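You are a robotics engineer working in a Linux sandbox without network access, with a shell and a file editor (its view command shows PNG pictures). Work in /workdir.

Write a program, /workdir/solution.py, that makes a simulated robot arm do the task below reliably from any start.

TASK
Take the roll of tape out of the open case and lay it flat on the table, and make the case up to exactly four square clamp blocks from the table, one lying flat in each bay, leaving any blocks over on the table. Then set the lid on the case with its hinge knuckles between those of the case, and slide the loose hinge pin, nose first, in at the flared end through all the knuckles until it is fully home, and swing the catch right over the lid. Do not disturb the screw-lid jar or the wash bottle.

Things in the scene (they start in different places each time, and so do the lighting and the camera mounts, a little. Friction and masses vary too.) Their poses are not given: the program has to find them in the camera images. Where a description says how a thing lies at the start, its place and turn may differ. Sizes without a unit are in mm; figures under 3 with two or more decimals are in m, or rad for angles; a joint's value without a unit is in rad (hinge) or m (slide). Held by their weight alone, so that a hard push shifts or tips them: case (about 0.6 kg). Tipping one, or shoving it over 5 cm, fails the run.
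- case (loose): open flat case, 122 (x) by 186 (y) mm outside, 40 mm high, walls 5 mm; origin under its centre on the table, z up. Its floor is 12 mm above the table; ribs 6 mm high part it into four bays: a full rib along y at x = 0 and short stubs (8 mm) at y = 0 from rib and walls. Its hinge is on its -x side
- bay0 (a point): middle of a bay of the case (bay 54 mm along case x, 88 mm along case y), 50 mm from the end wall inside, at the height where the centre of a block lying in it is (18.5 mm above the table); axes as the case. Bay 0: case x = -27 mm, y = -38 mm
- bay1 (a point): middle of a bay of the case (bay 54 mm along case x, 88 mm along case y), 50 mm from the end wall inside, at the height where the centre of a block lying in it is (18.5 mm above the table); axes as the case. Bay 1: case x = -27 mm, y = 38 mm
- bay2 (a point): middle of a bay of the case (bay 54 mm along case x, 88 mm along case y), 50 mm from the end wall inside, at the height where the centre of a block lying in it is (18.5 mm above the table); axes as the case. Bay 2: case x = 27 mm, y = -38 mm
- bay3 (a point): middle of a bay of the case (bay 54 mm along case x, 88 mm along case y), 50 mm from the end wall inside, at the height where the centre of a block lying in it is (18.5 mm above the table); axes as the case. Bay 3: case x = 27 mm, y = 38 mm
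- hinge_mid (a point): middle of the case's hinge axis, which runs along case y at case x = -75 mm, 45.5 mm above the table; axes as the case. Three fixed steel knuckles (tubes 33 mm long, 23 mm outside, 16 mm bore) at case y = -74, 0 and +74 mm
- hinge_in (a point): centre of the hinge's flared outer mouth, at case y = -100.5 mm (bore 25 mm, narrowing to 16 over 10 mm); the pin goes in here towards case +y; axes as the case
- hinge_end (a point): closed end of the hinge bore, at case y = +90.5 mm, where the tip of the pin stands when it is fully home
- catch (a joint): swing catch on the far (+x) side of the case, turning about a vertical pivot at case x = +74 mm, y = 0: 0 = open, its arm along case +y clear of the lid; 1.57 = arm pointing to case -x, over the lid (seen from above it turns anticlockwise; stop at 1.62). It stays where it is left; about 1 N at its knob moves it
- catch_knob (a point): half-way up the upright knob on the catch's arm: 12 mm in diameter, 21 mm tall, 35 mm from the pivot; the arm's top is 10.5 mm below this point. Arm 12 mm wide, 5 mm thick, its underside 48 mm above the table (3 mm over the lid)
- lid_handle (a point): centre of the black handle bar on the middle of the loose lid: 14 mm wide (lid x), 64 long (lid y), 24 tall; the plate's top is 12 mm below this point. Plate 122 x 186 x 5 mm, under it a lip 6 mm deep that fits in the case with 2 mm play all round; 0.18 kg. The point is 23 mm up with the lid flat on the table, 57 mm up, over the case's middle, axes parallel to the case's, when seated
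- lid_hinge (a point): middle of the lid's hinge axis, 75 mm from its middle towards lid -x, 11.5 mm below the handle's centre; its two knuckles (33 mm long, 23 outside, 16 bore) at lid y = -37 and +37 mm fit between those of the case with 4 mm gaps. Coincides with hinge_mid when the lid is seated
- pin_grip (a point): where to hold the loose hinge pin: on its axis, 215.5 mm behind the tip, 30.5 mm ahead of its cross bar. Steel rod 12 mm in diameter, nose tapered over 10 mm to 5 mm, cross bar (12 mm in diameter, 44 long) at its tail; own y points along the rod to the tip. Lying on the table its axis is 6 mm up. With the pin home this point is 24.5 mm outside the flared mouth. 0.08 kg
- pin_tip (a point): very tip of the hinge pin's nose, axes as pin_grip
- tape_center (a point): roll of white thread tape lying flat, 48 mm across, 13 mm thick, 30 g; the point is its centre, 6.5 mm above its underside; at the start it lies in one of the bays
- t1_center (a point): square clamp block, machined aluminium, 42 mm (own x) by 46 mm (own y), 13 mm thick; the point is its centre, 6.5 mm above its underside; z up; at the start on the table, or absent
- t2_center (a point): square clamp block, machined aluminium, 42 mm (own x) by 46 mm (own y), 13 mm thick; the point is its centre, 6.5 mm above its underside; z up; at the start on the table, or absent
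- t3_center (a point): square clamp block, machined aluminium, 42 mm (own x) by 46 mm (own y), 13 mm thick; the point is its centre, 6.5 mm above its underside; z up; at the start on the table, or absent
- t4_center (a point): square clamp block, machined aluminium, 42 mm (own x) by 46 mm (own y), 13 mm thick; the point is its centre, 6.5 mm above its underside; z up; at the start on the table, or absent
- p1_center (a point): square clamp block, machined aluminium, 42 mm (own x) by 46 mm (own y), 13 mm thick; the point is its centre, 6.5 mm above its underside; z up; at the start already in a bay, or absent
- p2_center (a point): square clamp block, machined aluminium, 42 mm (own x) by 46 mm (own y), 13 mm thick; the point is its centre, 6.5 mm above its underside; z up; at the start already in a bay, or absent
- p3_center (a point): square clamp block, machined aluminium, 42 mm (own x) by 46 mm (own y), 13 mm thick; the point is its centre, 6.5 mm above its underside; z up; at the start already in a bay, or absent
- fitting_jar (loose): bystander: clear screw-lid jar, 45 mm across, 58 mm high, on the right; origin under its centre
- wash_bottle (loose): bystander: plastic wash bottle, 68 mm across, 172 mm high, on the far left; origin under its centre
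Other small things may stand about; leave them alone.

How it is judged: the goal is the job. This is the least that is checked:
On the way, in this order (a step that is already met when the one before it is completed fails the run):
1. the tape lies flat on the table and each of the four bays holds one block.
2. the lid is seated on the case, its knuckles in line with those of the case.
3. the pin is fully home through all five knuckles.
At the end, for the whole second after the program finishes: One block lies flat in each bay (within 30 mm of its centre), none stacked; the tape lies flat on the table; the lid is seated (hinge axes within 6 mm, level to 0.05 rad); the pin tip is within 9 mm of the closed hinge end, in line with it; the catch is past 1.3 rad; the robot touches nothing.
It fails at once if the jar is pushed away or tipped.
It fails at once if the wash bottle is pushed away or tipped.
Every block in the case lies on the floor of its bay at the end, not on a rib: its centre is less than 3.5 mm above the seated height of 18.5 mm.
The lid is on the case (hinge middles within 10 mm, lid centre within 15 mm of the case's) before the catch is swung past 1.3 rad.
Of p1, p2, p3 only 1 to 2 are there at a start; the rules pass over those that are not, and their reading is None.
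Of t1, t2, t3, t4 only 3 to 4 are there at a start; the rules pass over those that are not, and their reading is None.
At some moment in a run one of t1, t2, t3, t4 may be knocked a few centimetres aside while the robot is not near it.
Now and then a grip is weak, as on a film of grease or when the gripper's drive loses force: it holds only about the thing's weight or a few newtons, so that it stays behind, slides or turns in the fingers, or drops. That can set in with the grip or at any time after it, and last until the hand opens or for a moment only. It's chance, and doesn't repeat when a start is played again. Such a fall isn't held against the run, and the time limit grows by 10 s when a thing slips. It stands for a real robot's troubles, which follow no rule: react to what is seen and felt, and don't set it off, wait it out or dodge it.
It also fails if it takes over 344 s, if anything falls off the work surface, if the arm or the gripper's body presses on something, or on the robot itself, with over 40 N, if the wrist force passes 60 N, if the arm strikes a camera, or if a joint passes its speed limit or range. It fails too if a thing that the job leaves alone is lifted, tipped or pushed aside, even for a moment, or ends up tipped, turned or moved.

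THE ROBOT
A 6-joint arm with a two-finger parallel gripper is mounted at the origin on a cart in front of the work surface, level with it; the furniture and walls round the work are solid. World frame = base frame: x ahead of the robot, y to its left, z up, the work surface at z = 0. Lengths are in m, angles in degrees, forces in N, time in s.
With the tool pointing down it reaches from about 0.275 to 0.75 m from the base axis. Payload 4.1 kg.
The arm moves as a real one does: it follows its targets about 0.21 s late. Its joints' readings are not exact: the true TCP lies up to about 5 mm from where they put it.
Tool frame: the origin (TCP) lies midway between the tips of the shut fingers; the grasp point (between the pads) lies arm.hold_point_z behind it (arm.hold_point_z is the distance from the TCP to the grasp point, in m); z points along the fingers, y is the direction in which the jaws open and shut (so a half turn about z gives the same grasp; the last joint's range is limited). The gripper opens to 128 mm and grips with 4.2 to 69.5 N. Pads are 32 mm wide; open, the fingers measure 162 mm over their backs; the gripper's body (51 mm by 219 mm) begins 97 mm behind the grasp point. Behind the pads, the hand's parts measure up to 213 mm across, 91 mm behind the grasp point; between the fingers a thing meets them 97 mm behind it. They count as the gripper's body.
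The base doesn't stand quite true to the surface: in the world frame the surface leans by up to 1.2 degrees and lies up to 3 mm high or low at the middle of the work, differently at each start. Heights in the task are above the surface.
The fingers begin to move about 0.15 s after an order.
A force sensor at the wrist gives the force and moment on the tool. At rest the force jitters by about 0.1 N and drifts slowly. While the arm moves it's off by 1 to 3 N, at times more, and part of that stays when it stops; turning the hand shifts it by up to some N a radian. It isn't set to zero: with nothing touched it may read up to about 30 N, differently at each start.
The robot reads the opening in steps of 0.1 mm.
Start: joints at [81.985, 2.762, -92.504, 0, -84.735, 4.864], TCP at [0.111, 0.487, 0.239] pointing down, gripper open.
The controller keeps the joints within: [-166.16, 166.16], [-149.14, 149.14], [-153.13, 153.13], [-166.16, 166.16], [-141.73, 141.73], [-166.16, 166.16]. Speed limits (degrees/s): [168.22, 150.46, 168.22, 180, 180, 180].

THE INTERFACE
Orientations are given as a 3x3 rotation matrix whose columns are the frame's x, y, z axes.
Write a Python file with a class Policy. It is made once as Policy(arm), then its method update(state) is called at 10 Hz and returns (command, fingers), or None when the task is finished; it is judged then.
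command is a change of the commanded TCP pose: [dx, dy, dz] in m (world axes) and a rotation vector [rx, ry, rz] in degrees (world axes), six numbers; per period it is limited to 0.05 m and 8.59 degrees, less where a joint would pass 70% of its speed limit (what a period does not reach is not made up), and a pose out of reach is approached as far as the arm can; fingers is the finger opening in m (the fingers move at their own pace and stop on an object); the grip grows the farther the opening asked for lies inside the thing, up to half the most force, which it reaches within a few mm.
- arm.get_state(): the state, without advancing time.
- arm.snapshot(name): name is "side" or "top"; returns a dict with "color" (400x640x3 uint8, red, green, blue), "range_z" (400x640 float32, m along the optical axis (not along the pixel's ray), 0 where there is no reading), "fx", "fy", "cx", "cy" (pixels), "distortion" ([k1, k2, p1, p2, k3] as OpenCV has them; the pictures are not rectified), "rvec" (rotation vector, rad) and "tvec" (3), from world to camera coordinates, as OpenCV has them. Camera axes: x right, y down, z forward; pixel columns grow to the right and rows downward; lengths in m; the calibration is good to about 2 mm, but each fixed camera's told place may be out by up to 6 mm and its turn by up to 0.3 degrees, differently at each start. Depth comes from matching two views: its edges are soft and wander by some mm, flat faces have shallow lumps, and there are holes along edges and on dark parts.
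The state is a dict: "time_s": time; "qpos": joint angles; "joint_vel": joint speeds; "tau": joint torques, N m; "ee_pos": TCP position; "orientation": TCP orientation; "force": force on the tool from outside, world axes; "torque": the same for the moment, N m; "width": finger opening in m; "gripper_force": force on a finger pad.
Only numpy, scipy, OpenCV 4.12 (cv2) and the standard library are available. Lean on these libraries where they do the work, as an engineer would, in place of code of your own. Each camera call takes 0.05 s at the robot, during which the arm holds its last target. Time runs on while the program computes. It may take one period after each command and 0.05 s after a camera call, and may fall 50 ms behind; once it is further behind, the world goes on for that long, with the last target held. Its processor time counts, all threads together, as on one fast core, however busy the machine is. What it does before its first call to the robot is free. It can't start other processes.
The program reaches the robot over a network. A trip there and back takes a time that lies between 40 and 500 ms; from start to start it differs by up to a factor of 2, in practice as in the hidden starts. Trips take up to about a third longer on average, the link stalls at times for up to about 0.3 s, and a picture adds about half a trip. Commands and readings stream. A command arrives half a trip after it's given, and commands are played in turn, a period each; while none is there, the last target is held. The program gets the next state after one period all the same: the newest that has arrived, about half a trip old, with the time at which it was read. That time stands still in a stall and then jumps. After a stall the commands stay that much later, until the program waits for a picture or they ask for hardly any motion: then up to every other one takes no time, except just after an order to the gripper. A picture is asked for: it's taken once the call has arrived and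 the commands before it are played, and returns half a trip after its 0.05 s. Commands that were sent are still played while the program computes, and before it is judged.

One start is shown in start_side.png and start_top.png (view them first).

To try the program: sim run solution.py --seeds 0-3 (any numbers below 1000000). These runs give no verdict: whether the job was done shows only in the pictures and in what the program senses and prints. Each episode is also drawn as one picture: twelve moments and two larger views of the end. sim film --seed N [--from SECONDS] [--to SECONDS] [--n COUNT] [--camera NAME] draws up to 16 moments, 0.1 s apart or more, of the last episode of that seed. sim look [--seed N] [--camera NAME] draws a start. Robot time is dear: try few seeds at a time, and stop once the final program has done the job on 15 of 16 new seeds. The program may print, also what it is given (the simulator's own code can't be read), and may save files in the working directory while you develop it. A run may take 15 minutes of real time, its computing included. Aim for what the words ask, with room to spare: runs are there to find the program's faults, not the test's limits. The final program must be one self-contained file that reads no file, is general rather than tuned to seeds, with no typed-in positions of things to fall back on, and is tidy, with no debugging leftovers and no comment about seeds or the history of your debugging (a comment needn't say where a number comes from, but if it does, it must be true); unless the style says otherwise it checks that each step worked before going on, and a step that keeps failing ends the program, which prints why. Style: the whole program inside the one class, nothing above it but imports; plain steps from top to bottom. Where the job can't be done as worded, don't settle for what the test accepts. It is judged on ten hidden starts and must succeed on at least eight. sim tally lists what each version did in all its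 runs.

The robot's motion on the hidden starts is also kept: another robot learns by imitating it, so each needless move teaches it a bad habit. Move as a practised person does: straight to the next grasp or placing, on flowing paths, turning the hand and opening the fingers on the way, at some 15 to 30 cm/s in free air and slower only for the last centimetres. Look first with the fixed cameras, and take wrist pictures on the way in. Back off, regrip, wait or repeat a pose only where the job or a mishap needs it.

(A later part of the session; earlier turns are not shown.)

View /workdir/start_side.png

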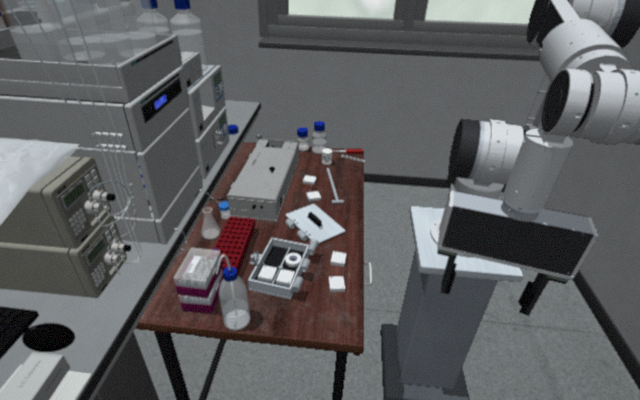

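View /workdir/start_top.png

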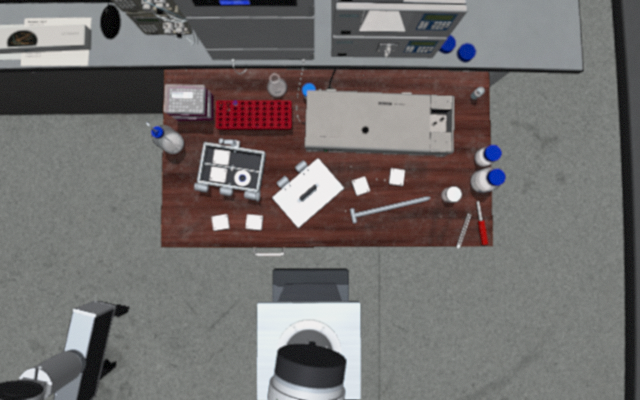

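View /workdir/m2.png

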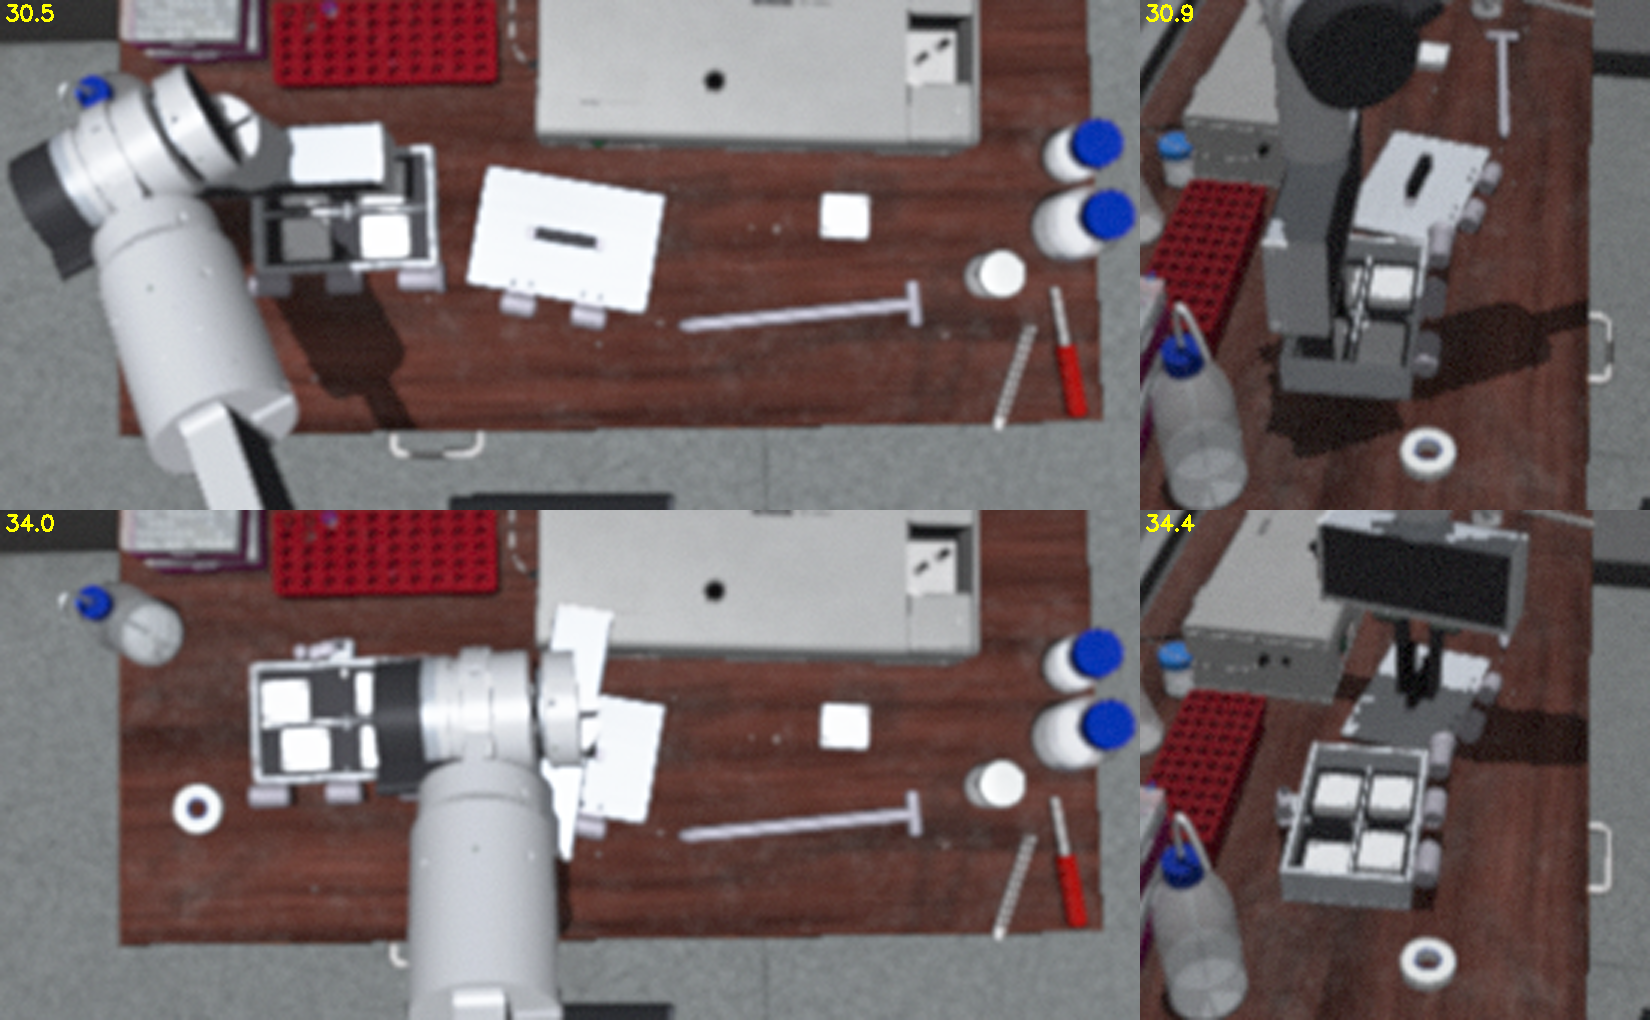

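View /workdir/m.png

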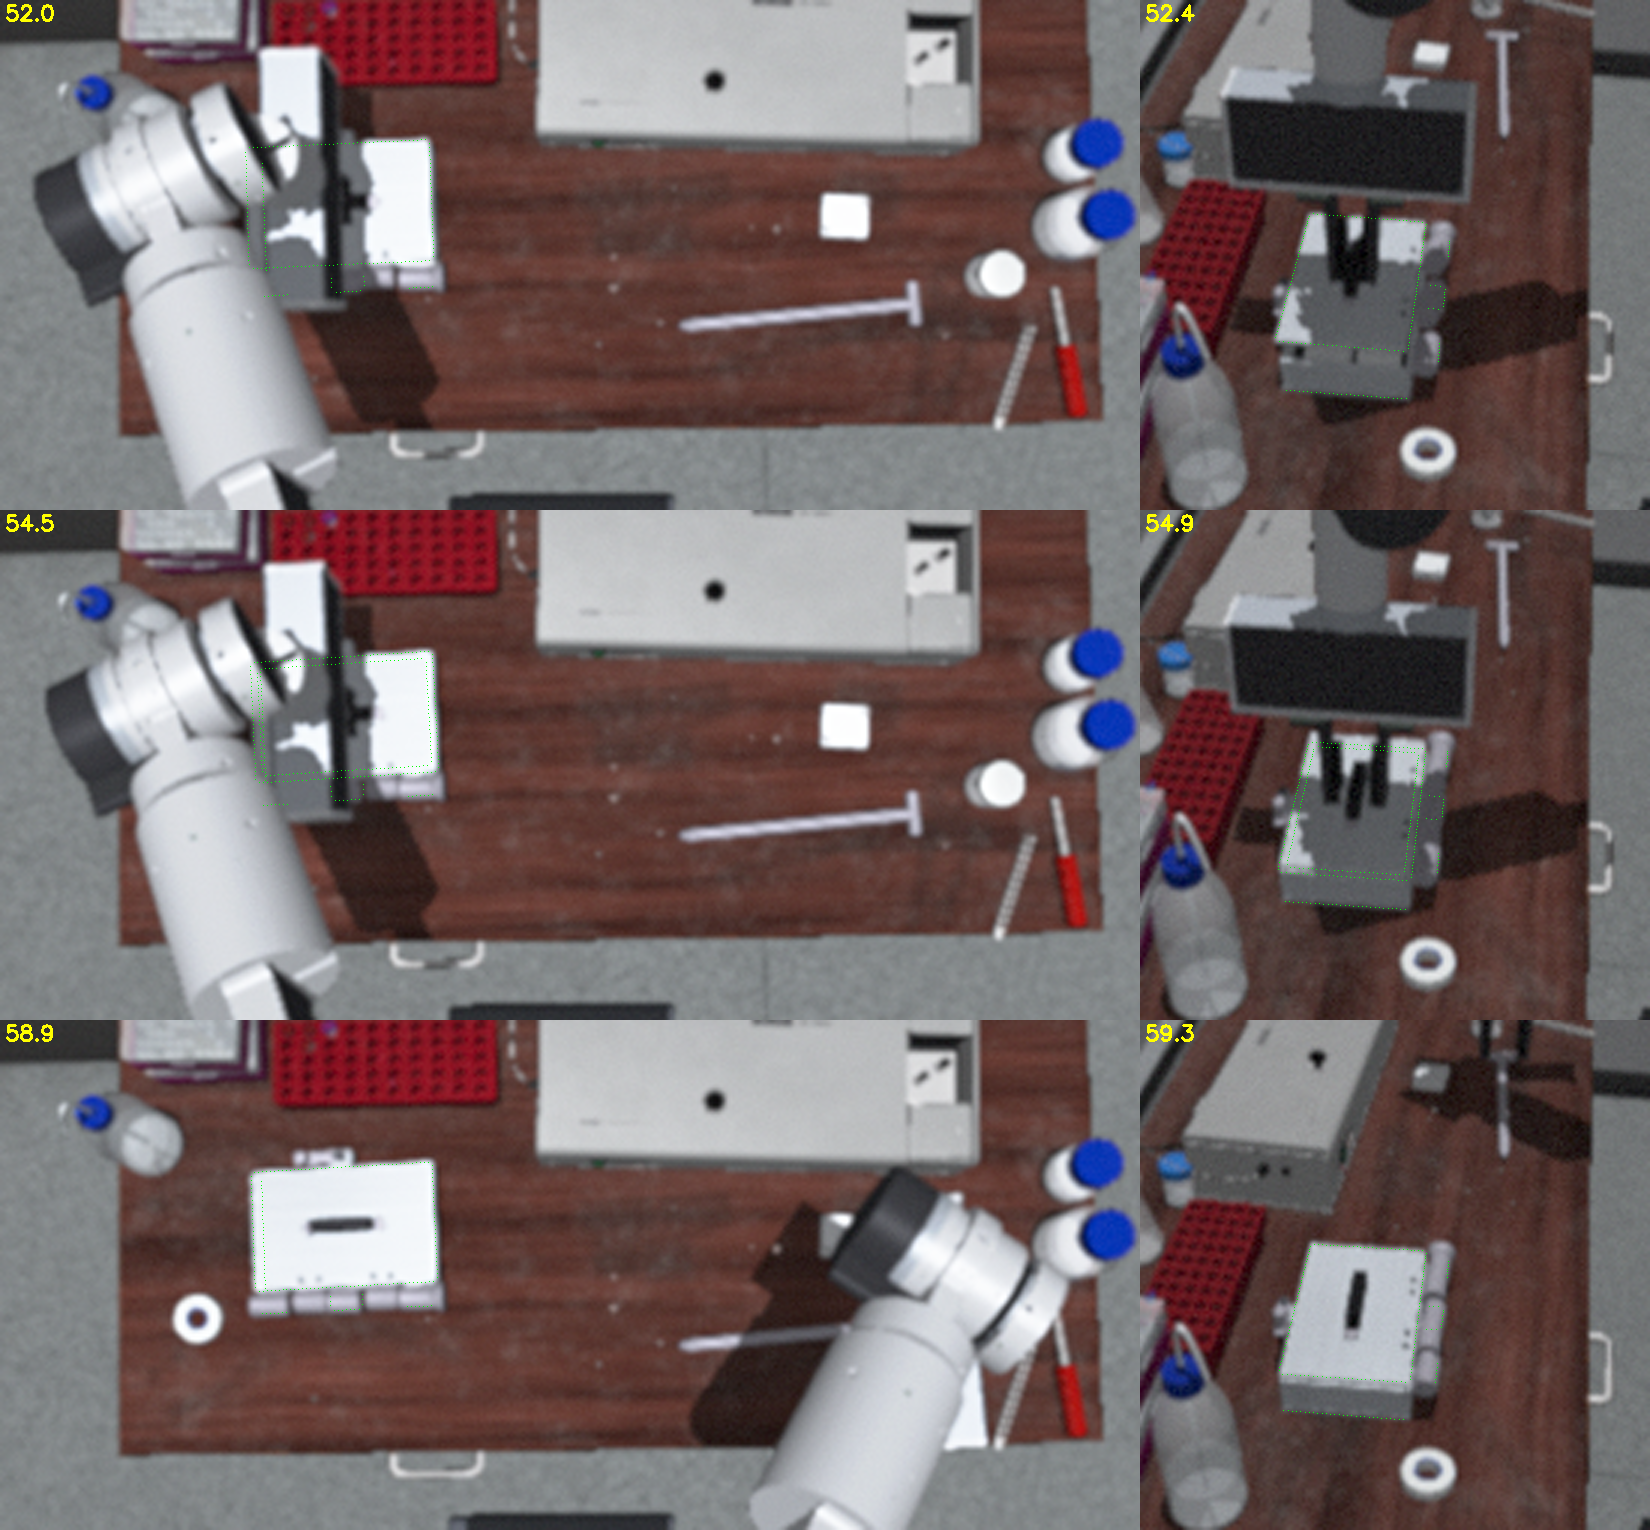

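```bash
cd /workdir; python3 - <<'E'
from ed import *
meth('follow_case','''
    def follow_case(self, reach=2):
        """Updates the case's pose if it has been shoved, going by its rim or by the lid in it."""
        edges, height, play = self.case_model.edges, 0, 1.5
        if self.lid_seated():
            edges, height, play = self.lid_model.edges, self.LID_SEAT, 2
        fit = self.fit(self.pictures, edges, self.raised(self.case.pose, height), (20, 20, 0, 5, 0, 0), reach)
        pose = self.raised(fit.pose, -height)
        x, y, _, yaw = self.numbers(inv(self.case.pose) @ pose, 0)[:4]
        if fit.support > 0.65 and fit.shown > 0.4 and norm((x, y, 1.5 * yaw)) > play:
            self.case.pose = pose
            if height:
                self.lid.pose = fit.pose
''')
meth('look','''
    def look(self):
        """Takes both pictures with the arm at rest, and notes where they show the hand."""
        self.pictures = self.picture("top"), self.picture("side")
        self.state = self.arm.get_state()
        if norm(self.state["force"] - self.rest_force) < 3 and abs(self.state["joint_vel"]).max() < 0.7:
            self.sent, self.rest_force = self.numbers(self.reading()), self.state["force"]
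        self.sight_hand()
''')
meth('seat_lid','''
    def seat_lid(self):
        if self.lid_seated():
            return
        case_unsure = norm(self.in_case(self.lid)[:2, 3]) < 100
        yield from self.travel(self.either_way(self.lid.pose, self.case.pose, 15), 40)
        yield from self.grip(self.lid, 14)
        if not case_unsure:
            self.follow_case()
            self.check_packing()
        self.packed = True

        def holding_at(x, y, z):
            return self.case.pose @ self.frame(x, y, z) @ inv(self.in_hand)

        # A catch that stands a little way in is eased aside by the edge of the lid.
        nudge = 4 if self.catch_angle > 5 else 0
        for x, y in ((0, 0), (0, 0), (-1, 1.3), (-1, -1.3), (1.3, 0)):
            if case_unsure:
                yield from self.move([(self.raised(self.hand(), 15), self.SLOW), (holding_at(0, 0, 150), self.BRISK)])
                self.look()
                self.follow_case(reach=10)
            yield from self.travel(holding_at(-1.5 * nudge, 0, 62), ease=0, margin=24,
                                   then=[(holding_at(nudge, 0, 56), 30)])
            self.look()
            self.sight_held(spread=(1, 3, 3, 1, 0.3, 0.2))
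            seated = holding_at(x, y, self.LID_SEAT + 0.3)
            yield from self.move([(self.raised(seated, 17), 25), (self.raised(seated, 8), 35), (seated, 20)], feel=5)
            if self.short_by < 2.8:
                yield from self.release(16)
                self.lid.pose = self.raised(self.case.pose, self.LID_SEAT)
                return
            case_unsure, self.opening = True, self.opening - 4
        raise self.Mishap("the lid does not go down into the case")
''')
meth('gripping','''
    def gripping(self):
        return self.state["width"] * 1000 > self.opening + 0.25 or self.state["gripper_force"] > 0.5
''')
meth('grip','''
    def grip(self, thing, size):
        """Closes firmly on a thing, taking pictures meanwhile."""
        self.opening = size - 6
        yield self.command(self.sent)
        self.look()
        for _ in range(5):
            if self.state["gripper_force"] > 20:
                break
            yield self.command(self.sent)
        if abs(self.state["width"] * 1000 - size) > 5:
            self.opening = max(size, self.state["width"] * 1000) + 5
            yield self.command(self.sent)
            raise self.Mishap(f"the fingers did not get the {thing.model.name}")
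        # The jaws centre the thing between them.
        x, _, z, yaw, *tilt = self.numbers(inv(self.hand()) @ thing.pose, 0)
        self.held, self.in_hand = thing, self.frame(x, 0, z, yaw, *tilt)
''')
rep('12, squeeze=8)','12)',
'feel=False, guarded','feel=None, guarded',
'for y, speed in path], feel=True)','for y, speed in path], feel=10)',
'self.rest_force) > 10:','self.rest_force) > (feel or 10):',
'''                self.opening = fingers[1]
            yield self.command(numbers)''','''                self.opening = fingers[1]
            stride = numbers - self.sent
            yield self.command(numbers)''',
'numbers - previous)','stride)','''            previous = numbers
''','',
'''        fingers = (len(path), opening) if opening else None
''','''        # A thing is set down in an eased grip, so that it yields if it meets anything.
        fingers = (len(path) + 1, self.grip_width - 0.3) if self.held else (len(path), opening)
''',
'''        self.held, self.in_hand = thing, self.frame(x, 0, z, yaw, *tilt)
''','''        self.held, self.in_hand = thing, self.frame(x, 0, z, yaw, *tilt)
        self.grip_width = self.state["width"] * 1000
''',
'''            else:
                self.check_packing()
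''','''            else:
                self.follow_case()
                self.check_packing()
''',
'''    def check_lid(self):
''','''    def check_lid(self):
        self.follow_case(reach=6)
''',
'''        start = self.catch_angle - 15
''','''        self.follow_case(reach=6)
        start = self.catch_angle - 20
''',
'''            blocks.append(Record(model=model, pose=min(fits, key=lambda fit: fit.error).pose))
''','''            fit = min(fits, key=lambda fit: fit.error)
            if fit.support > 0.8:
                blocks.append(Record(model=model, pose=fit.pose))
''',
'model, pose, levels):','model, pose, levels, doubt=6):','(0, self.LID_SEAT)))','(0, self.LID_SEAT), doubt=3))',
'''        if height < level + 3.5:
            slope, height = (0, 0), level
''','''        if height < level + doubt:
            slope, height = (0, 0), level
''')
s=open('solution.py').read()
a=s.index("        self.case_foot ="); b=s.index("        self.case_model =")
open('solution.py','w').write(s[:a]+s[b:])
meth('find_clutter','''
    def find_clutter(self):
        """Points on everything that stands on the table and is no part of the job."""
        top, side = self.pictures
        wood = (top.redness > 1.25) & (top.redness < 2.5)
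        tall = self.cloud(side).reshape(-1, 3)
        points = np.vstack([top.points[top.points[..., 2] > np.where(wood, 15, 4)], tall[tall[:, 2] > 105]])
        points = points[np.all((points > (*top.camera.low, 0)) & (points < (*top.camera.high + 30, 230)), axis=1)]
        points = points[np.unique(points // 8 @ (1, 1e3, 1e6), return_index=True)[1]]
        self.clutter = self.apply(self.case.pose, self.grid(122, 186, 0))
        apart = KDTree(self.obstacles()[:, :2]).query(points[:, :2], distance_upper_bound=15)[0] > 14
        return points[apart | (points[:, 2] > 95)]
''')
rep("s.pics.append((n,r,","s.pics.append((n,dict(r,range_z=(r['range_z'][100:330,:520]*1e4).clip(0,65000).astype('u2'),color=r['color'][100:330,:520]) if len(s.pics)>1 else r,",fn='dbg_tail.py')
rep("k,x=pickle.load(f); d[k].append(x)","k,x=pickle.load(f); d[k].append(fix(x) if k=='pics' else x)","def load","""import numpy as np
def fix(x):
    r=x[1]
    if r['color'].shape[0]<400: r['color']=np.pad(r['color'],((100,70),(0,120),(0,0))); r['range_z']=np.pad(r['range_z'].astype('f4')/1e4,((100,70),(0,120)))
    return x
def load""",fn='ld.py')
E
./go.sh 3,4; grep -hv "confirm block\|confirm tape\|FOUND" data/r3.txt data/r4.txt
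```

```text
seed 3: ran (132.09 s, 1.74 s of it while the program computed)
  peaks : {'wrist_N': 24.81, 'joint_speed': 0.52}
    LOG data/run_0.013178.pkl
    check_closed: the catch is not over the lid
      at 61.2917
    check_closed: the lid is not where it was left
      at 83.5583
    seat_lid: the hand met something on its way
      at 91.0083
    seat_lid: the hand met something on its way
      at 99.9333
    seat_lid: the hand met something on its way
      at 108.9167
    seat_lid: the hand met something on its way
      at 117.925
    seat_lid: the hand met something on its way
      at 126.9167
    Giving up: seat_lid failed 5 times.
seed 4: ran (139.58 s, 1.97 s of it while the program computed)
  peaks : {'wrist_N': 46.8, 'joint_speed': 0.53}
    LOG data/run_0.011406.pkl
    check_closed: the catch is not over the lid
      at 72.6917
    check_closed: the lid is not where it was left
      at 94.0833
    seat_lid: the hand met something on its way
      at 100.75
    seat_lid: the hand met something on its way
      at 109.1417
    seat_lid: the hand met something on its way
      at 117.6167
    seat_lid: the hand met something on its way
      at 126.1167
    seat_lid: the hand met something on its way
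      at 134.5083
    Giving up: seat_lid failed 5 times.
seed 3 drawn, picture: /workdir/pics/film_21_3.png
seed 4 drawn, picture: /workdir/pics/film_21_4.png
2 run

0.0  #0 align_cameras  d [ 0.3 10.3  0.  -0.3  0.   0. ] incase [ 0.3 10.3  0.  -0.3  0.   0. ] sup 0.96 shown 0.96 err 0.24 
0.0  #1 sight_hand  d [-7.5 -5.6  7.2  0.3  0.   0. ] incase [-423.4  286.5  247.8   75.6    0.9    0.4] sup 0.87 shown 1.14 err 0.34 [0.2 0.2 0.2]
4.5  #2 sight_hand  d [-3.1  1.8  1.  -0.3  0.   0. ] incase [-28.3  38.2  63.6  -0.2   0.   -0.1] sup 0.84 shown 0.33 err 0.28 [0.4 0.7 1.1]
5.8 GRIP tape [524.4 247.7   9.8   1.8   0.    0. ] catch 11
6.7  #3 sight_hand  d [ 0.3 -1.2 -0.6 -0.2  0.   0. ] incase [-24.7  34.8  17.3  -0.2  -0.   -0. ] sup 0.88 shown 0.32 err 0.22 [0.4 0.7 1.2]
6.7  w 45.86 F 34.85 in_hand [-0.2  0.  -5.2 -2.1  0.   0. ] [-0.1  0.7  7. ]
9.1 RELEASE [433.8 382.5  -1.2   1.8   0.    0. ] w 46.1 F 23.95 short 0
9.9  #4 sight_hand  d [ 0.6 -0.3  0.8 -0.2  0.   0. ] incase [-110.2  172.3    7.    -0.2    0.     0. ] sup 0.96 shown 0.31 err 0.29 [0.3 0.7 1. ]
9.9  force [0. 0. 0.]
11.6 GRIP block [405.5 290.2  -3.2  -8.8   0.    0. ] catch 11
12.4  #6 sight_hand  d [ 0.1  0.2 -0.2 -0.3  0.   0. ] incase [-141.5   81.6    4.5  -10.9    0.    -0. ] sup 1.0 shown 0.36 err 0.21 [0.3 0.6 0.9]
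12.4  w 45.75 F 34.68 in_hand [-0.1  0.  -4.4  0.   0.   0. ] [-0.5  0.5  3. ]
12.4  #7 follow_case  d [ 0.  -0.1  0.  -0.   0.   0. ] incase [ 0.  -0.1  0.  -0.   0.   0. ] sup 0.96 shown 2.0 err 0.21 
14.7 RELEASE [521.  253.2   9.3   1.8   0.    0. ] w 45.86 F 18.64 short 0
15.6  #10 sight_hand  d [ 0.2 -0.2 -0.1 -0.1  0.   0. ] incase [-28.2  40.9  16.9  -0.1   0.    0. ] sup 0.9 shown 0.31 err 0.22 [0.4 0.7 1.3]
15.6  force [0. 0. 0.]
17.9 GRIP block [409.3 156.7  -3.   15.4   0.    0. ] catch 11
18.7  #12 sight_hand  d [ 0.5  0.6 -1.9 -0.1  0.   0. ] incase [-141.9  -51.3    3.    13.5   -0.    -0. ] sup 0.9 shown 0.39 err 0.27 [0.4 0.8 1.2]
18.7  w 45.75 F 34.72 in_hand [-0.4  0.  -3.6  0.   0.   0. ] [-0.4  0.   6.1]
18.7  #13 follow_case  d [-0.  -0.1  0.   0.1  0.   0. ] incase [-0.  -0.1  0.   0.1  0.   0. ] sup 0.96 shown 2.0 err 0.22 
21.0 RELEASE [523.8 171.    9.2   1.8   0.    0. ] w 45.86 F 17.65 short 0
21.9  #17 sight_hand  d [ 0.4 -0.1  0.5 -0.3  0.   0. ] incase [-27.7 -41.1  16.6  -0.3  -0.   -0. ] sup 0.85 shown 0.33 err 0.24 [0.4 0.8 1.8]
21.9  force [0. 0. 0.]
24.8 GRIP block [ 536.6 -199.4   -1.5   16.1    0.     0. ] catch 11
25.6  #19 sight_hand  d [-0.6 -1.  -1.5 -0.   0.  -0. ] incase [ -26.7 -412.4    3.3   14.3   -0.    -0. ] sup 0.65 shown 0.29 err 0.13 [0.5 1.  2.1]
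25.6  w 45.51 F 34.75 in_hand [ 0.5  0.  -3.7  0.   0.   0. ] [-0.8  1.   5.1]
25.6  #20 follow_case  d [-0.1 -0.1  0.   0.   0.   0. ] incase [-0.1 -0.1  0.   0.   0.   0. ] sup 0.95 shown 2.0 err 0.22 
29.2 RELEASE [577.4 255.1   8.7   1.8   0.    0. ] w 45.75 F 20.79 short 0
30.1  #25 sight_hand  d [0.8 0.1 0.  0.4 0.  0. ] incase [28.8 40.7 16.1  0.4 -0.   0. ] sup 0.91 shown 0.33 err 0.28 [0.4 0.7 1.3]
30.1  force [0. 0. 0.]
32.8 GRIP lid [518.8 -14.2   9.1  79.4   0.    0. ] catch 11
33.7  #26 sight_hand  d [ 0.3 -0.4  1.1  0.2  0.   0. ] incase [ -38.1 -225.6   16.6   77.7   -0.    -0. ] sup 0.84 shown 0.84 err 0.38 [0.4 0.5 0.5]
33.7  w 13.81 F 34.75 in_hand [ -0.2   0.  -15.9 -90.    0.    0. ] [-2.   0.8  7.2]
33.7  #27 follow_case  d [-0.1  0.2  0.   0.3  0.   0. ] incase [-0.1  0.2  0.   0.3  0.   0. ] sup 0.94 shown 1.69 err 0.26 
37.3  #33 sight_hand  d [-0.5  0.3 -0.1  0.1  0.   0. ] incase [ 3.8 -0.1 72.  90.1  0.  -0. ] sup 0.92 shown 0.93 err 0.26 [0.3 0.3 0.4]
37.3  #34 sight_held  d [-0.4 -0.7 -1.9 -0.2  0.1  0. ] incase [ 3.5 -0.7 54.3 -0.2  0.1  0. ] sup 0.77 shown 1.46 err 0.35 
39.4 RELEASE [551.  214.2  44.7  92.   -0.    0.1] w 13.92 F 18.03 short 0
40.2  #35 sight_hand  d [-0.2  0.1 -0.2  0.1  0.   0. ] incase [ 0.4  0.7 51.8 90.3 -0.   0.1] sup 0.94 shown 0.93 err 0.23 [0.3 0.3 0.4]
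40.2  force [0. 0. 0.]
44.6  #36 sight_hand  d [-0.2  0.4  1.1 -0.6  0.   0. ] incase [-123.7 -556.3   24.9   92.2   -0.     0. ] sup 0.95 shown 0.74 err 0.29 [0.4 0.9 0.6]
44.6  #37 follow_case  d [0.1 0.5 0.  0.2 0.  0. ] incase [ 0.1  0.5 34.   0.2  0.   0. ] sup 0.97 shown 2.0 err 0.22 
44.6  #38 confirm lid d [0.  0.6 0.2 0.2 0.6 0.2] incase [ 0.   0.6 34.2  0.2  0.6  0.2] sup 0.97 shown 2.0 err 0.2 
45.8 GRIP pin [ 444.7 -346.1   -5.1   94.7    0.     0. ] catch 11
46.7  #39 sight_hand  d [ 0.5 -0.4  0.2 -0.1  0.   0. ] incase [-122.8 -555.6    2.1   92.8   -0.     0. ] sup 0.89 shown 0.73 err 0.37 [0.5 0.9 0.6]
47.2  w 11.0 F 35.49 in_hand [ -0.1   0.    4.  -90.    0.    0. ] [0.4 0.4 1.9]
49.7  #40 sight_hand  d [-1.5 -0.5 -0.6  0.1  0.   0. ] incase [ -74.8 -339.5   40.7   90.1    0.    -0. ] sup 0.87 shown 0.83 err 0.32 [0.4 0.5 0.5]
49.7  #41 sight_held  d [ 0.4 -1.1  0.4  0.2  0.1 -0. ] incase [ -74.7 -340.    45.3    0.1    0.1    0. ] sup 0.99 shown 1.05 err 0.18 
55.1 RELEASE [478.8  86.9  34.3  91.7  -0.    0.1] w 10.88 F 34.73 short 0
56.0  #42 sight_hand  d [-0.5 -0.5 -0.4  0.   0.  -0. ] incase [ -74.9 -123.8   40.6   89.9   -0.     0.1] sup 0.86 shown 0.92 err 0.29 [0.4 0.4 0.4]
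56.0  force [0. 0. 0.]
56.0  #43 follow_case  d [ 0.4  1.4  0.  -0.2  0.   0. ] incase [ 0.4  1.4 34.  -0.2  0.   0. ] sup 0.92 shown 1.42 err 0.26 
61.3  #44 sight_hand  d [-0.7  1.  -1.1  0.3  0.   0. ] incase [ 57.   15.5 132.7  40.3  -0.    0. ] sup 0.79 shown 0.86 err 0.27 [0.3 0.4 0.5]
61.3  #45 follow_case  d [-2.5 -6.7  0.  -4.7  0.   0. ] incase [-2.5 -6.7 34.  -4.7  0.   0. ] sup 0.81 shown 1.8 err 0.23 
61.3  #46 confirm lid d [-0.   0.  -0.2  0.   0.3  0.4] incase [-0.   0.  33.8  0.   0.3  0.4] sup 0.81 shown 1.81 err 0.21 
61.3  #47 confirm pin d [-12.8  -0.1  -0.   -3.3   0.    0. ] incase [ -75.1 -124.7   45.3    1.5    0.     0. ] sup 0.67 shown 1.97 err 0.5 
61.3 MISHAP the catch is not over the lid
63.3  #48 follow_case  d [-0.1  0.1  0.   0.   0.   0. ] incase [-0.1  0.1 34.   0.   0.   0. ] sup 0.97 shown 2.0 err 0.23 
67.1  #49 sight_hand  d [ 0.3  0.1  0.5 -0.1  0.   0. ] incase [ -73.7 -120.5   24.7   89.8   -0.    -0. ] sup 0.92 shown 0.89 err 0.23 [0.3 0.4 0.4]
67.1  #50 follow_case  d [ 0.3  0.4  0.  -0.1  0.   0. ] incase [ 0.3  0.4 34.  -0.1  0.   0. ] sup 0.9 shown 1.43 err 0.27 
67.1  #51 confirm lid d [ 0.5  0.2  0.2 -0.   0.4  0.3] incase [ 0.1  0.5 34.2 -0.   0.4  0.3] sup 0.91 shown 1.43 err 0.26 
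68.3 GRIP pin [467.6  89.1  -5.1  87.    0.    0. ] catch 71.02
69.1  #52 sight_hand  d [-0.4  0.2 -0.3 -0.1  0.   0. ] incase [ -74.  -121.4    1.4   89.9    0.    -0. ] sup 0.94 shown 0.88 err 0.17 [0.3 0.5 0.4]
69.1  w 9.71 F 34.75 in_hand [  0.1   0.    4.4 -90.   -0.   -0. ] [0. 0. 0.]
72.0  #53 sight_hand  d [ 3.2  0.4  1.4 -0.1  0.   0. ] incase [ -75.1 -334.7   43.    90.    -0.     0. ] sup 0.96 shown 0.84 err 0.25 [0.4 0.5 0.5]
72.0  #54 sight_held  d [ 6.9 19.4  0.1  3.3  0.  -0. ] incase [ -68.2 -317.3   46.3    3.3    0.    -0. ] sup 0.96 shown 0.52 err 0.29 
78.0 RELEASE [457.4  66.6  34.2  83.8   0.    0. ] w 9.71 F 34.77 short 0
78.8  #55 sight_hand  d [-0.2  0.3 -0.4  0.   0.   0. ] incase [ -82.9 -144.    40.9   86.8   -0.     0. ] sup 0.97 shown 0.88 err 0.24 [0.3 0.4 0.4]
78.8  force [0. 0. 0.]
78.8  #56 follow_case  d [ 1.4 16.4  0.  -7.3  0.   0. ] incase [ 1.4 16.4 34.  -7.3  0.   0. ] sup 0.41 shown 1.66 err 0.58 
83.6  #57 sight_hand  d [-0.1  0.3 -0.4  0.3  0.   0. ] incase [ 57.3  15.3 133.2  40.3   0.    0. ] sup 0.76 shown 0.76 err 0.33 [0.4 0.6 0.6]
83.6  #58 follow_case  d [-0.2  2.1  0.  -6.3  0.   0. ] incase [-0.2  2.1 34.  -6.3  0.   0. ] sup 0.24 shown 1.68 err 0.87 
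83.6  #59 confirm lid d [-0.2  4.2  1.1 -4.7  4.5  0.1] incase [-0.1  4.7 35.3 -4.8  4.9  0.5] sup 0.26 shown 1.66 err 0.87 
83.6 MISHAP the lid is not where it was left
85.5  #60 follow_case  d [-17.4   3.2   0.   -6.4   0.    0. ] incase [-17.4   3.2   0.   -6.4   0.    0. ] sup 0.28 shown 1.97 err 0.44 
88.8 GRIP lid [564.7 301.6  41.7  79.4   0.    0. ] catch 71.02
89.7  #61 sight_hand  d [ 0.5  0.8  0.7 -0.1  0.   0. ] incase [12.2 97.2 51.9 82.2 -0.2 -0.2] sup 0.93 shown 1.16 err 0.28 [0.3 0.2 0.3]
89.7  w 13.81 F 34.68 in_hand [ -0.2   0.  -15.4 -90.    0.    0. ] [-2.   0.3 17.9]
91.0 MISHAP the hand met something on its way
91.7 RELEASE [563.7 293.6  63.9  80.1   0.   -0. ] w 13.81 F 34.66 short 0
92.5  #62 sight_hand  d [-0.2  0.  -0.1 -0.1  0.   0. ] incase [11.6 88.  72.5 83.  -0.1 -0.1] sup 0.92 shown 1.03 err 0.23 [0.3 0.3 0.3]
92.5  force [0. 0. 0.]
94.7  #63 follow_case  d [-13.9   9.7   0.   -7.3   0.    0. ] incase [-13.9   9.7   0.   -7.3   0.    0. ] sup 0.26 shown 1.92 err 0.51 
97.8 GRIP lid [567.1 294.4  44.6  79.4   2.9  -0.5] catch 71.02
98.6  #64 sight_hand  d [-0.1  0.2  0.2 -0.   0.   0. ] incase [12.9 89.4 52.5 82.3  3.  -0.5] sup 0.94 shown 0.89 err 0.23 [0.3 0.3 0.4]
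98.6  w 14.16 F 35.13 in_hand [ -0.    0.  -15.1 -90.    0.   -0. ] [0.2 0.5 7.9]
99.9 MISHAP the hand met something on its way
100.6 RELEASE [564.6 286.8  65.7  80.1   2.8  -0.4] w 13.81 F 34.62 short 0
101.5  #65 sight_hand  d [-0.3 -0.2 -0.  -0.   0.  -0. ] incase [11.3 81.  73.1 83.   2.9 -0.4] sup 0.9 shown 0.88 err 0.26 [0.3 0.3 0.4]
101.5  force [0. 0. 0.]
103.6  #66 follow_case  d [-25.8  14.7   0.   -2.    0.    0. ] incase [-25.8  14.7   0.   -2.    0.    0. ] sup 0.13 shown 2.0 err 1.56 
106.8 GRIP lid [567.7 288.4  41.4  79.1   0.    0. ] catch 71.02
107.6  #67 sight_hand  d [-0.   0.1 -0.  -0.   0.   0. ] incase [15.2 83.8 51.3 82.  -0.1 -0.2] sup 0.93 shown 0.95 err 0.24 [0.3 0.3 0.3]
107.6  w 13.81 F 34.7 in_hand [ -0.    0.  -15.1 -90.    0.    0. ] [-2.4  0.7 18.2]
108.9 MISHAP the hand met something on its way
109.6 RELEASE [565.3 280.6  63.7  80.    0.1   0.1] w 13.81 F 34.69 short 0
110.5  #68 sight_hand  d [ 0.2 -0.1  0.2 -0.1  0.  -0. ] incase [12.7 74.8 71.2 82.8  0.1  0.1] sup 0.91 shown 0.97 err 0.24 [0.3 0.3 0.3]
110.5  force [0. 0. 0.]
112.6  #69 follow_case  d [-24.9  12.7   0.   -2.8   0.    0. ] incase [-24.9  12.7   0.   -2.8   0.    0. ] sup 0.14 shown 1.99 err 1.71 
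115.7 GRIP lid [569.  279.8  41.4  79.4   0.    0. ] catch 71.02
116.6  #70 sight_hand  d [ 0.1  0.1  0.1 -0.1  0.   0. ] incase [16.  75.  50.1 82.2 -0.  -0.1] sup 0.91 shown 0.91 err 0.27 [0.3 0.3 0.4]
116.6  w 13.92 F 34.76 in_hand [ -0.    0.  -15.1 -90.    0.    0. ] [-2.7 -0.4 12.2]
117.9 MISHAP the hand met something on its way
118.6 RELEASE [566.4 272.6  65.7  80.2   0.1   0. ] w 13.92 F 34.75 short 0
119.5  #71 sight_hand  d [-0.1 -0.2  0.1 -0.1  0.   0. ] incase [14.2 66.8 73.2 83.   0.1  0.1] sup 0.93 shown 0.91 err 0.22 [0.3 0.3 0.3]
119.5  force [0. 0. 0.]
121.6  #72 follow_case  d [-24.3   6.9   0.   -4.6   0.    0. ] incase [-24.3   6.9   0.   -4.6   0.    0. ] sup 0.16 shown 1.98 err 1.68 
124.8 GRIP lid [568.7 273.1  41.5  79.6   0.    0. ] catch 71.02
125.6  #73 sight_hand  d [ 0.4  0.4  0.3 -0.1  0.   0. ] incase [15.7 68.6 49.7 82.4  0.  -0.1] sup 0.92 shown 0.89 err 0.27 [0.3 0.3 0.4]
125.6  w 13.92 F 34.77 in_hand [ -0.1   0.  -15.1 -90.    0.    0. ] [-0.1 -0.8  5.9]
126.9 MISHAP the hand met something on its way
127.6 RELEASE [566.1 266.9  63.7  80.3   0.1   0. ] w 13.92 F 34.74 short 0
128.4  #74 sight_hand  d [ 0.1 -0.1  0.1 -0.1  0.   0. ] incase [14.2 61.8 71.4 83.1  0.1 -0. ] sup 0.93 shown 0.89 err 0.22 [0.3 0.3 0.3]
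128.4  force [0. 0. 0.]
0.0  #0 align_cameras  d [ 4.7 -1.3  0.   0.3  0.   0. ] incase [ 4.7 -1.3  0.   0.3  0.   0. ] sup 0.99 shown 1.0 err 0.18 
0.0  #1 sight_hand  d [-0.2 -0.4  2.7  0.2  0.   0. ] incase [-415.7   78.4  235.3   86.2   -0.8   -0.3] sup 0.87 shown 1.03 err 0.42 [0.2 0.2 0.2]
4.6  #2 sight_hand  d [-1.3 -2.  -0.7 -0.9  0.   0. ] incase [27.6 39.  62.  -0.9  0.  -0.1] sup 0.97 shown 0.45 err 0.23 [0.3 0.6 0.8]
5.9 GRIP tape [542.7 381.9  15.6  -8.9   0.    0. ] catch 3
6.8  #3 sight_hand  d [ 0.3 -0.5 -0.4 -0.8  0.   0. ] incase [29.4 40.  17.5 -0.8  0.  -0. ] sup 0.98 shown 0.38 err 0.2 [0.3 0.6 0.9]
6.8  w 45.86 F 34.84 in_hand [-0.2  0.  -5.3  8.9  0.   0. ] [-0.7 -0.7  6.2]
9.6 RELEASE [567.6 176.5   4.6  -8.9   0.    0. ] w 46.1 F 23.91 short 0
10.4  #4 sight_hand  d [-1.   0.8 -0.7 -1.1  0.   0. ] incase [  84.5 -158.     5.6   -1.1   -0.    -0. ] sup 0.98 shown 0.56 err 0.24 [0.3 0.7 0.8]
10.4  force [0. 0. 0.]
13.2 GRIP block [361.2 290.1   2.7 -45.    0.    0. ] catch 3
14.0  #6 sight_hand  d [-1.3  0.9 -0.6 -0.7  0.   0. ] incase [-136.5  -76.     4.2  -36.8    0.     0. ] sup 0.82 shown 0.9 err 0.39 [0.3 0.4 0.5]
14.0  w 41.77 F 34.65 in_hand [ 1.  0. -4. 90.  0.  0.] [ 0.3 -0.1  5.7]
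14.0  #7 follow_case  d [-0.1 -0.1  0.   0.   0.   0. ] incase [-0.1 -0.1  0.   0.   0.   0. ] sup 0.97 shown 1.79 err 0.2 
16.5 RELEASE [484.9 391.1  14.9  -8.9   0.    0. ] w 41.89 F 18.36 short 0
17.4  #11 sight_hand  d [ 0.1 -0.   1.1 -0.3  0.   0. ] incase [-29.5  41.   17.5  -0.3   0.    0. ] sup 0.95 shown 0.36 err 0.25 [0.3 0.6 0.9]
17.4  force [0. 0. 0.]
21.5 GRIP block [ 448.3 -243.2    3.7  122.9    0.     0. ] catch 3
22.3  #13 sight_hand  d [ 2.   2.7 -1.5 -0.8  0.   0. ] incase [  28.2 -590.5    3.3  131.    -0.     0. ] sup 0.92 shown 0.75 err 0.28 [0.4 0.8 0.6]
22.3  w 45.75 F 34.7 in_hand [-1.9  0.  -3.1  0.   0.   0. ] [0.4 0.6 5.6]
22.3  #14 follow_case  d [-0.1 -0.   0.   0.   0.   0. ] incase [-0.1 -0.   0.   0.   0.   0. ] sup 0.98 shown 2.0 err 0.2 
26.6 RELEASE [544.1 382.3  13.8  -8.9   0.    0. ] w 45.86 F 18.2 short 0
27.4  #19 sight_hand  d [ 0.3 -0.2 -0.5 -0.8  0.   0. ] incase [30.7 40.7 15.  -0.8 -0.  -0. ] sup 0.99 shown 0.38 err 0.2 [0.3 0.6 0.9]
27.4  force [0. 0. 0.]
30.1 GRIP lid [425.3  93.4  14.5 -81.1   0.    0. ] catch 3
30.9  #20 sight_hand  d [-0.6 -0.3  0.4 -0.2  0.   0. ] incase [ -44.5 -260.5   15.8  -72.5    0.     0. ] sup 0.93 shown 0.94 err 0.19 [0.3 0.3 0.4]
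30.9  w 13.92 F 34.71 in_hand [  0.6   0.  -15.7 -90.    0.   -0. ] [0. 0. 0.]
30.9  #21 follow_case  d [-0.1 -0.   0.   0.   0.   0. ] incase [-0.1 -0.   0.   0.   0.   0. ] sup 0.98 shown 1.9 err 0.2 
35.8  #27 sight_hand  d [-0.1  0.7  0.3 -0.1  0.   0. ] incase [-0.9 -0.8 71.8 89.9 -0.  -0. ] sup 0.94 shown 1.25 err 0.23 [0.2 0.2 0.3]
35.8  #28 sight_held  d [ 1.1 -4.6 -9.1 -0.5  0.5  0.1] incase [ 0.8 -4.6 47.1 -0.5  0.5  0.1] sup 0.94 shown 1.39 err 0.29 
39.6  #29 sight_hand  d [-1.4 -0.1 -1.3 -0.   0.   0. ] incase [ -1.4   2.5 172.9  90.5  -0.    0.5] sup 0.86 shown 1.26 err 0.38 [0.2 0.2 0.3]
39.6  #30 follow_case  d [-0.2  0.5  0.   0.   0.   0. ] incase [-0.2  0.5  0.   0.   0.   0. ] sup 0.92 shown 0.9 err 0.23 
41.6  #31 sight_hand  d [ 0.4  0.3  0.6 -0.2  0.   0. ] incase [-1.7  4.5 81.1 90.3 -0.1  0.5] sup 0.92 shown 1.26 err 0.26 [0.2 0.2 0.3]
41.6  #32 sight_held  d [-1.9  8.4  8.7  0.3  0.3  0.1] incase [-2.   8.5 64.9  0.3  0.3  0.1] sup 0.93 shown 1.4 err 0.24 
45.6  #33 sight_hand  d [-0.4 -0.2 -0.4  0.   0.   0. ] incase [  0.5  -4.9 165.1  90.2  -0.1   0.8] sup 0.88 shown 1.26 err 0.35 [0.2 0.2 0.3]
45.6  #34 follow_case  d [-0.2 -0.   0.   0.1  0.   0. ] incase [-0.2 -0.   0.   0.1  0.   0. ] sup 0.96 shown 0.87 err 0.21 
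47.7  #35 sight_hand  d [ 0.2  0.2  0.3 -0.2  0.   0. ] incase [ 0.3 -3.9 72.2 90.  -0.2  0.8] sup 0.93 shown 1.25 err 0.26 [0.2 0.2 0.3]
47.7  #36 sight_held  d [ 0.1 -0.1 -0.3 -0.1  0.1  0.2] incase [ 0.1 -0.1 55.8 -0.1  0.1  0.2] sup 0.93 shown 1.37 err 0.26 
49.8 RELEASE [507.3 343.4  48.8  81.4  -0.3   0.9] w 13.92 F 13.93 short 0
50.6  #37 sight_hand  d [-0.1  0.2 -0.2 -0.2  0.  -0. ] incase [-0.9 -2.9 50.2 90.1 -0.4  0.9] sup 0.95 shown 1.26 err 0.25 [0.2 0.2 0.3]
50.6  force [0. 0. 0.]
55.2  #38 sight_hand  d [ 0.2  0.5  0.2 -0.6  0.   0. ] incase [ -47.5 -634.7   24.1   83.7   -0.     0. ] sup 0.97 shown 0.74 err 0.2 [0.4 0.8 0.6]
55.2  #39 follow_case  d [-1.   1.1  0.  -0.1  0.   0. ] incase [-1.   1.1 34.  -0.1  0.   0. ] sup 0.97 shown 2.0 err 0.23 
55.2  #40 confirm lid d [-1.1  1.1 -0.4 -0.1  0.5  0.9] incase [-1.1  1.1 33.6 -0.1  0.5  0.9] sup 0.96 shown 2.0 err 0.19 
56.3 GRIP pin [ 367.4 -276.1    2.    75.4    0.     0. ] catch 3
57.1  #41 sight_hand  d [ 0.1  0.2 -0.2 -0.5  0.   0. ] incase [ -47.1 -634.9    1.7   83.8   -0.     0. ] sup 0.96 shown 0.75 err 0.22 [0.4 0.8 0.6]
57.1  w 11.35 F 34.75 in_hand [ -0.    0.    4.4 -90.    0.    0. ] [ 0.3 -0.1  6.1]
59.8  #42 sight_hand  d [-4.5 -0.3 -2.9 -0.4  0.   0. ] incase [ -74.7 -343.    38.2   89.6    0.    -0. ] sup 0.87 shown 0.88 err 0.27 [0.4 0.4 0.4]
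59.8  #43 sight_held  d [ 0.7  0.2  0.5 -0.1  0.2 -0. ] incase [ -74.2 -341.    44.3   -0.1    0.2    0. ] sup 0.95 shown 1.14 err 0.21 
65.3 RELEASE [414.6 232.9  39.5  81.2   0.    0.2] w 11.35 F 34.76 short 0
66.2  #44 sight_hand  d [-0.5  0.4 -0.5 -0.6  0.   0. ] incase [ -76.  -124.7   40.1   89.6   -0.     0.2] sup 0.84 shown 0.91 err 0.16 [0.3 0.4 0.4]
66.2  force [0. 0. 0.]
66.2  #45 follow_case  d [-1.2  2.1  0.  -0.6  0.   0. ] incase [-1.2  2.1 34.  -0.6  0.   0. ] sup 0.96 shown 1.6 err 0.2 
72.7  #46 sight_hand  d [-0.4  0.  -0.6 -0.1  0.   0. ] incase [ 59.   15.6 136.1  39.9   0.   -9.9] sup 0.99 shown 0.74 err 0.17 [0.3 0.6 0.5]
72.7  #47 follow_case  d [-3.3 -8.1  0.  -4.7  0.   0. ] incase [-3.3 -8.1 34.  -4.7  0.   0. ] sup 0.95 shown 1.78 err 0.18 
72.7  #48 confirm lid d [-0.  -0.2 -0.5 -0.1  0.2  0.8] incase [-0.  -0.2 33.5 -0.1  0.2  0.8] sup 0.95 shown 1.78 err 0.15 
72.7  #49 confirm pin d [-16.4  -0.2   0.   -4.9   0.    0. ] incase [ -75.7 -126.    45.3    0.5    0.1    0. ] sup 0.69 shown 2.0 err 0.52 
72.7 MISHAP the catch is not over the lid
74.5  #50 follow_case  d [0.1 0.  0.  0.1 0.  0. ] incase [ 0.1  0.  34.   0.1  0.   0. ] sup 0.97 shown 1.99 err 0.23 
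78.2  #51 sight_hand  d [ 0.4  0.2  0.6 -0.5  0.   0. ] incase [ -76.8 -118.4   24.8   89.5   -0.    -0. ] sup 0.84 shown 0.87 err 0.13 [0.3 0.4 0.4]
78.2  #52 follow_case  d [0.1 0.4 0.  0.1 0.  0. ] incase [ 0.1  0.4 34.   0.1  0.   0. ] sup 0.96 shown 1.7 err 0.2 
78.2  #53 confirm lid d [-0.1  0.4 -0.3  0.   0.5  1. ] incase [ 0.   0.3 33.7  0.1  0.5  1. ] sup 0.95 shown 1.68 err 0.16 
79.4 GRIP pin [399.5 242.8   0.5  75.7   0.    0. ] catch 66.93
80.2  #54 sight_hand  d [-0.2  0.  -0.3 -0.5  0.   0. ] incase [ -76.4 -119.3    1.5   89.5   -0.     0. ] sup 0.83 shown 0.88 err 0.18 [0.3 0.4 0.4]
80.2  w 9.71 F 34.74 in_hand [  0.1   0.    4.3 -90.    0.    0. ] [0. 0. 0.]
83.1  #55 sight_hand  d [ 5.9  1.1  2.7 -0.6  0.   0. ] incase [ -76.5 -332.    43.8   89.4    0.     0. ] sup 0.93 shown 0.86 err 0.21 [0.4 0.4 0.4]
83.1  #56 sight_held  d [ 5.  -4.2  0.5  2.8  0.  -0. ] incase [ -70.4 -339.5   47.3    2.8    0.    -0. ] sup 0.8 shown 0.54 err 0.59 
88.6 RELEASE [396.3 242.1  39.5  73.   -0.    0. ] w 9.71 F 34.76 short 0
89.5  #57 sight_hand  d [-0.2  0.2 -0.2 -0.2  0.   0. ] incase [ -80.  -120.1   40.9   87.    -0.    -0. ] sup 0.94 shown 0.88 err 0.16 [0.3 0.3 0.4]
89.5  force [0. 0. 0.]
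89.5  #58 follow_case  d [-17.4  24.9   0.   -5.4   0.    0. ] incase [-17.4  24.9  34.   -5.4   0.    0. ] sup 0.28 shown 1.61 err 0.44 
94.1  #59 sight_hand  d [-0.2  0.1 -0.5 -0.3  0.   0. ] incase [ 57.3  14.5 132.6  39.7   0.1   0.1] sup 0.92 shown 0.38 err 0.23 [0.4 0.6 0.8]
94.1  #60 follow_case  d [-17.4   2.6   0.   -2.3   0.    0. ] incase [-17.4   2.6  34.   -2.3   0.    0. ] sup 0.31 shown 1.8 err 0.43 
94.1  #61 confirm lid d [ 1.2  7.9 -0.8 -1.8  4.3 -1.4] incase [ 1.2  8.2 33.  -1.8  4.8 -0.4] sup 0.39 shown 1.8 err 0.44 
94.1 MISHAP the lid is not where it was left
95.8  #62 follow_case  d [-16.3  11.    0.   -2.2   0.    0. ] incase [-16.3  11.    0.   -2.2   0.    0. ] sup 0.25 shown 2.0 err 0.63 
98.8 GRIP lid [526.1 416.3  47.   72.6   0.    0. ] catch 66.93
99.6  #63 sight_hand  d [-0.2  0.4  0.  -0.3  0.   0. ] incase [ 5.6 79.4 51.6 86.6 -0.2 -0.2] sup 0.78 shown 1.22 err 0.48 [0.3 0.2 0.3]
99.6  w 13.81 F 34.67 in_hand [  0.1   0.  -15.  -90.    0.    0. ] [-0.4  1.5 13.7]
100.8 MISHAP the hand met something on its way
101.5 RELEASE [524.9 414.7  57.   72.7   0.1   0.1] w 13.81 F 34.68 short 0
102.3  #64 sight_hand  d [-0.6 -0.3 -0.1 -0.2  0.   0. ] incase [ 4.7 76.5 60.1 86.7  0.   0. ] sup 0.8 shown 1.23 err 0.49 [0.3 0.2 0.3]
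102.3  force [0. 0. 0.]
104.3  #65 follow_case  d [-17.8  18.5   0.   -2.8   0.    0. ] incase [-17.8  18.5   0.   -2.8   0.    0. ] sup 0.27 shown 2.0 err 0.62 
107.2 GRIP lid [524.1 414.4  47.   72.2   0.    0. ] catch 66.93
108.0  #66 sight_hand  d [ 0.1  0.3 -0.  -0.3  0.   0. ] incase [ 3.5 77.  51.2 86.2 -0.1 -0.2] sup 0.8 shown 1.22 err 0.49 [0.3 0.2 0.3]
108.0  w 13.81 F 34.7 in_hand [ -0.   0. -15. -90.   0.   0.] [-1.2  0.6 16.3]
109.1 MISHAP the hand met something on its way
109.8 RELEASE [522.2 412.9  55.   72.3   0.1   0.2] w 13.92 F 34.68 short 0
110.7  #67 sight_hand  d [-1.3 -0.4 -1.3 -0.2  0.   0. ] incase [ 2.  73.2 56.2 86.4  0.1  0.1] sup 0.81 shown 1.24 err 0.46 [0.3 0.2 0.3]
110.7  force [0. 0. 0.]
112.7  #68 follow_case  d [-3.2  3.   0.  -3.9  0.   0. ] incase [-3.2  3.   0.  -3.9  0.   0. ] sup 0.21 shown 1.98 err 0.63 
115.7 GRIP lid [520.2 412.2  47.2  71.7   0.    0. ] catch 66.93
116.5  #69 sight_hand  d [ 0.4  0.4  0.4 -0.2  0.   0. ] incase [ 0.2 74.  51.3 85.8 -0.1 -0.1] sup 0.8 shown 1.21 err 0.5 [0.3 0.2 0.3]
116.5  w 13.81 F 34.69 in_hand [ -0.    0.  -15.1 -90.    0.    0. ] [-2.7 -0.4 17.8]
117.6 MISHAP the hand met something on its way
118.3 RELEASE [518.3 410.3  55.2  71.8   0.1   0.2] w 13.92 F 34.67 short 0
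119.2  #70 sight_hand  d [-0.6 -0.1 -0.7 -0.2  0.   0. ] incase [-1.7 69.6 55.9 85.8  0.2  0.3] sup 0.8 shown 1.23 err 0.49 [0.3 0.2 0.3]
119.2  force [0. 0. 0.]
121.2  #71 follow_case  d [-12.2   5.8   0.  -11.2   0.    0. ] incase [-12.2   5.8   0.  -11.2   0.    0. ] sup 0.19 shown 1.99 err 1.02 
124.2 GRIP lid [516.3 409.4  47.2  71.4   0.    0. ] catch 66.93
125.0  #72 sight_hand  d [ 0.6  0.6  0.5 -0.3  0.   0. ] incase [-2.8 70.8 51.8 85.4 -0.2 -0.2] sup 0.82 shown 1.22 err 0.46 [0.3 0.2 0.3]
125.0  w 13.81 F 34.68 in_hand [ -0.1   0.  -15.1 -90.    0.    0. ] [-0.4 -0.8 18.7]
126.1 MISHAP the hand met something on its way
126.8 RELEASE [514.7 407.6  55.2  71.6   0.1   0.2] w 13.81 F 34.68 short 0
127.6  #73 sight_hand  d [-0.6 -0.1 -0.6 -0.1  0.   0. ] incase [-4.1 66.5 56.3 85.6  0.1  0.2] sup 0.8 shown 1.23 err 0.47 [0.3 0.2 0.3]
127.6  force [0. 0. 0.]
129.6  #74 follow_case  d [-15.4  19.4   0.  -10.8   0.    0. ] incase [-15.4  19.4   0.  -10.8   0.    0. ] sup 0.15 shown 1.98 err 1.11 
132.6 GRIP lid [512.9 406.7  47.2  71.4   0.    0. ] catch 66.93
133.4  #75 sight_hand  d [ 0.4  0.4  0.4 -0.2  0.  -0. ] incase [-5.5 67.1 51.7 85.4 -0.1 -0.1] sup 0.8 shown 1.22 err 0.47 [0.3 0.3 0.3]
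133.4  w 13.81 F 34.7 in_hand [ -0.   0. -15. -90.   0.   0.] [-1.2 -1.2 17.9]
134.5 MISHAP the hand met something on its way
135.2 RELEASE [511.3 404.9  55.2  71.5   0.1   0.2] w 13.81 F 34.67 short 0
136.1  #76 sight_hand  d [-0.3 -0.1 -0.4 -0.2  0.  -0. ] incase [-7.1 63.1 56.5 85.5  0.1  0.2] sup 0.8 shown 1.22 err 0.48 [0.3 0.3 0.3]
136.1  force [0. 0. 0.]
```

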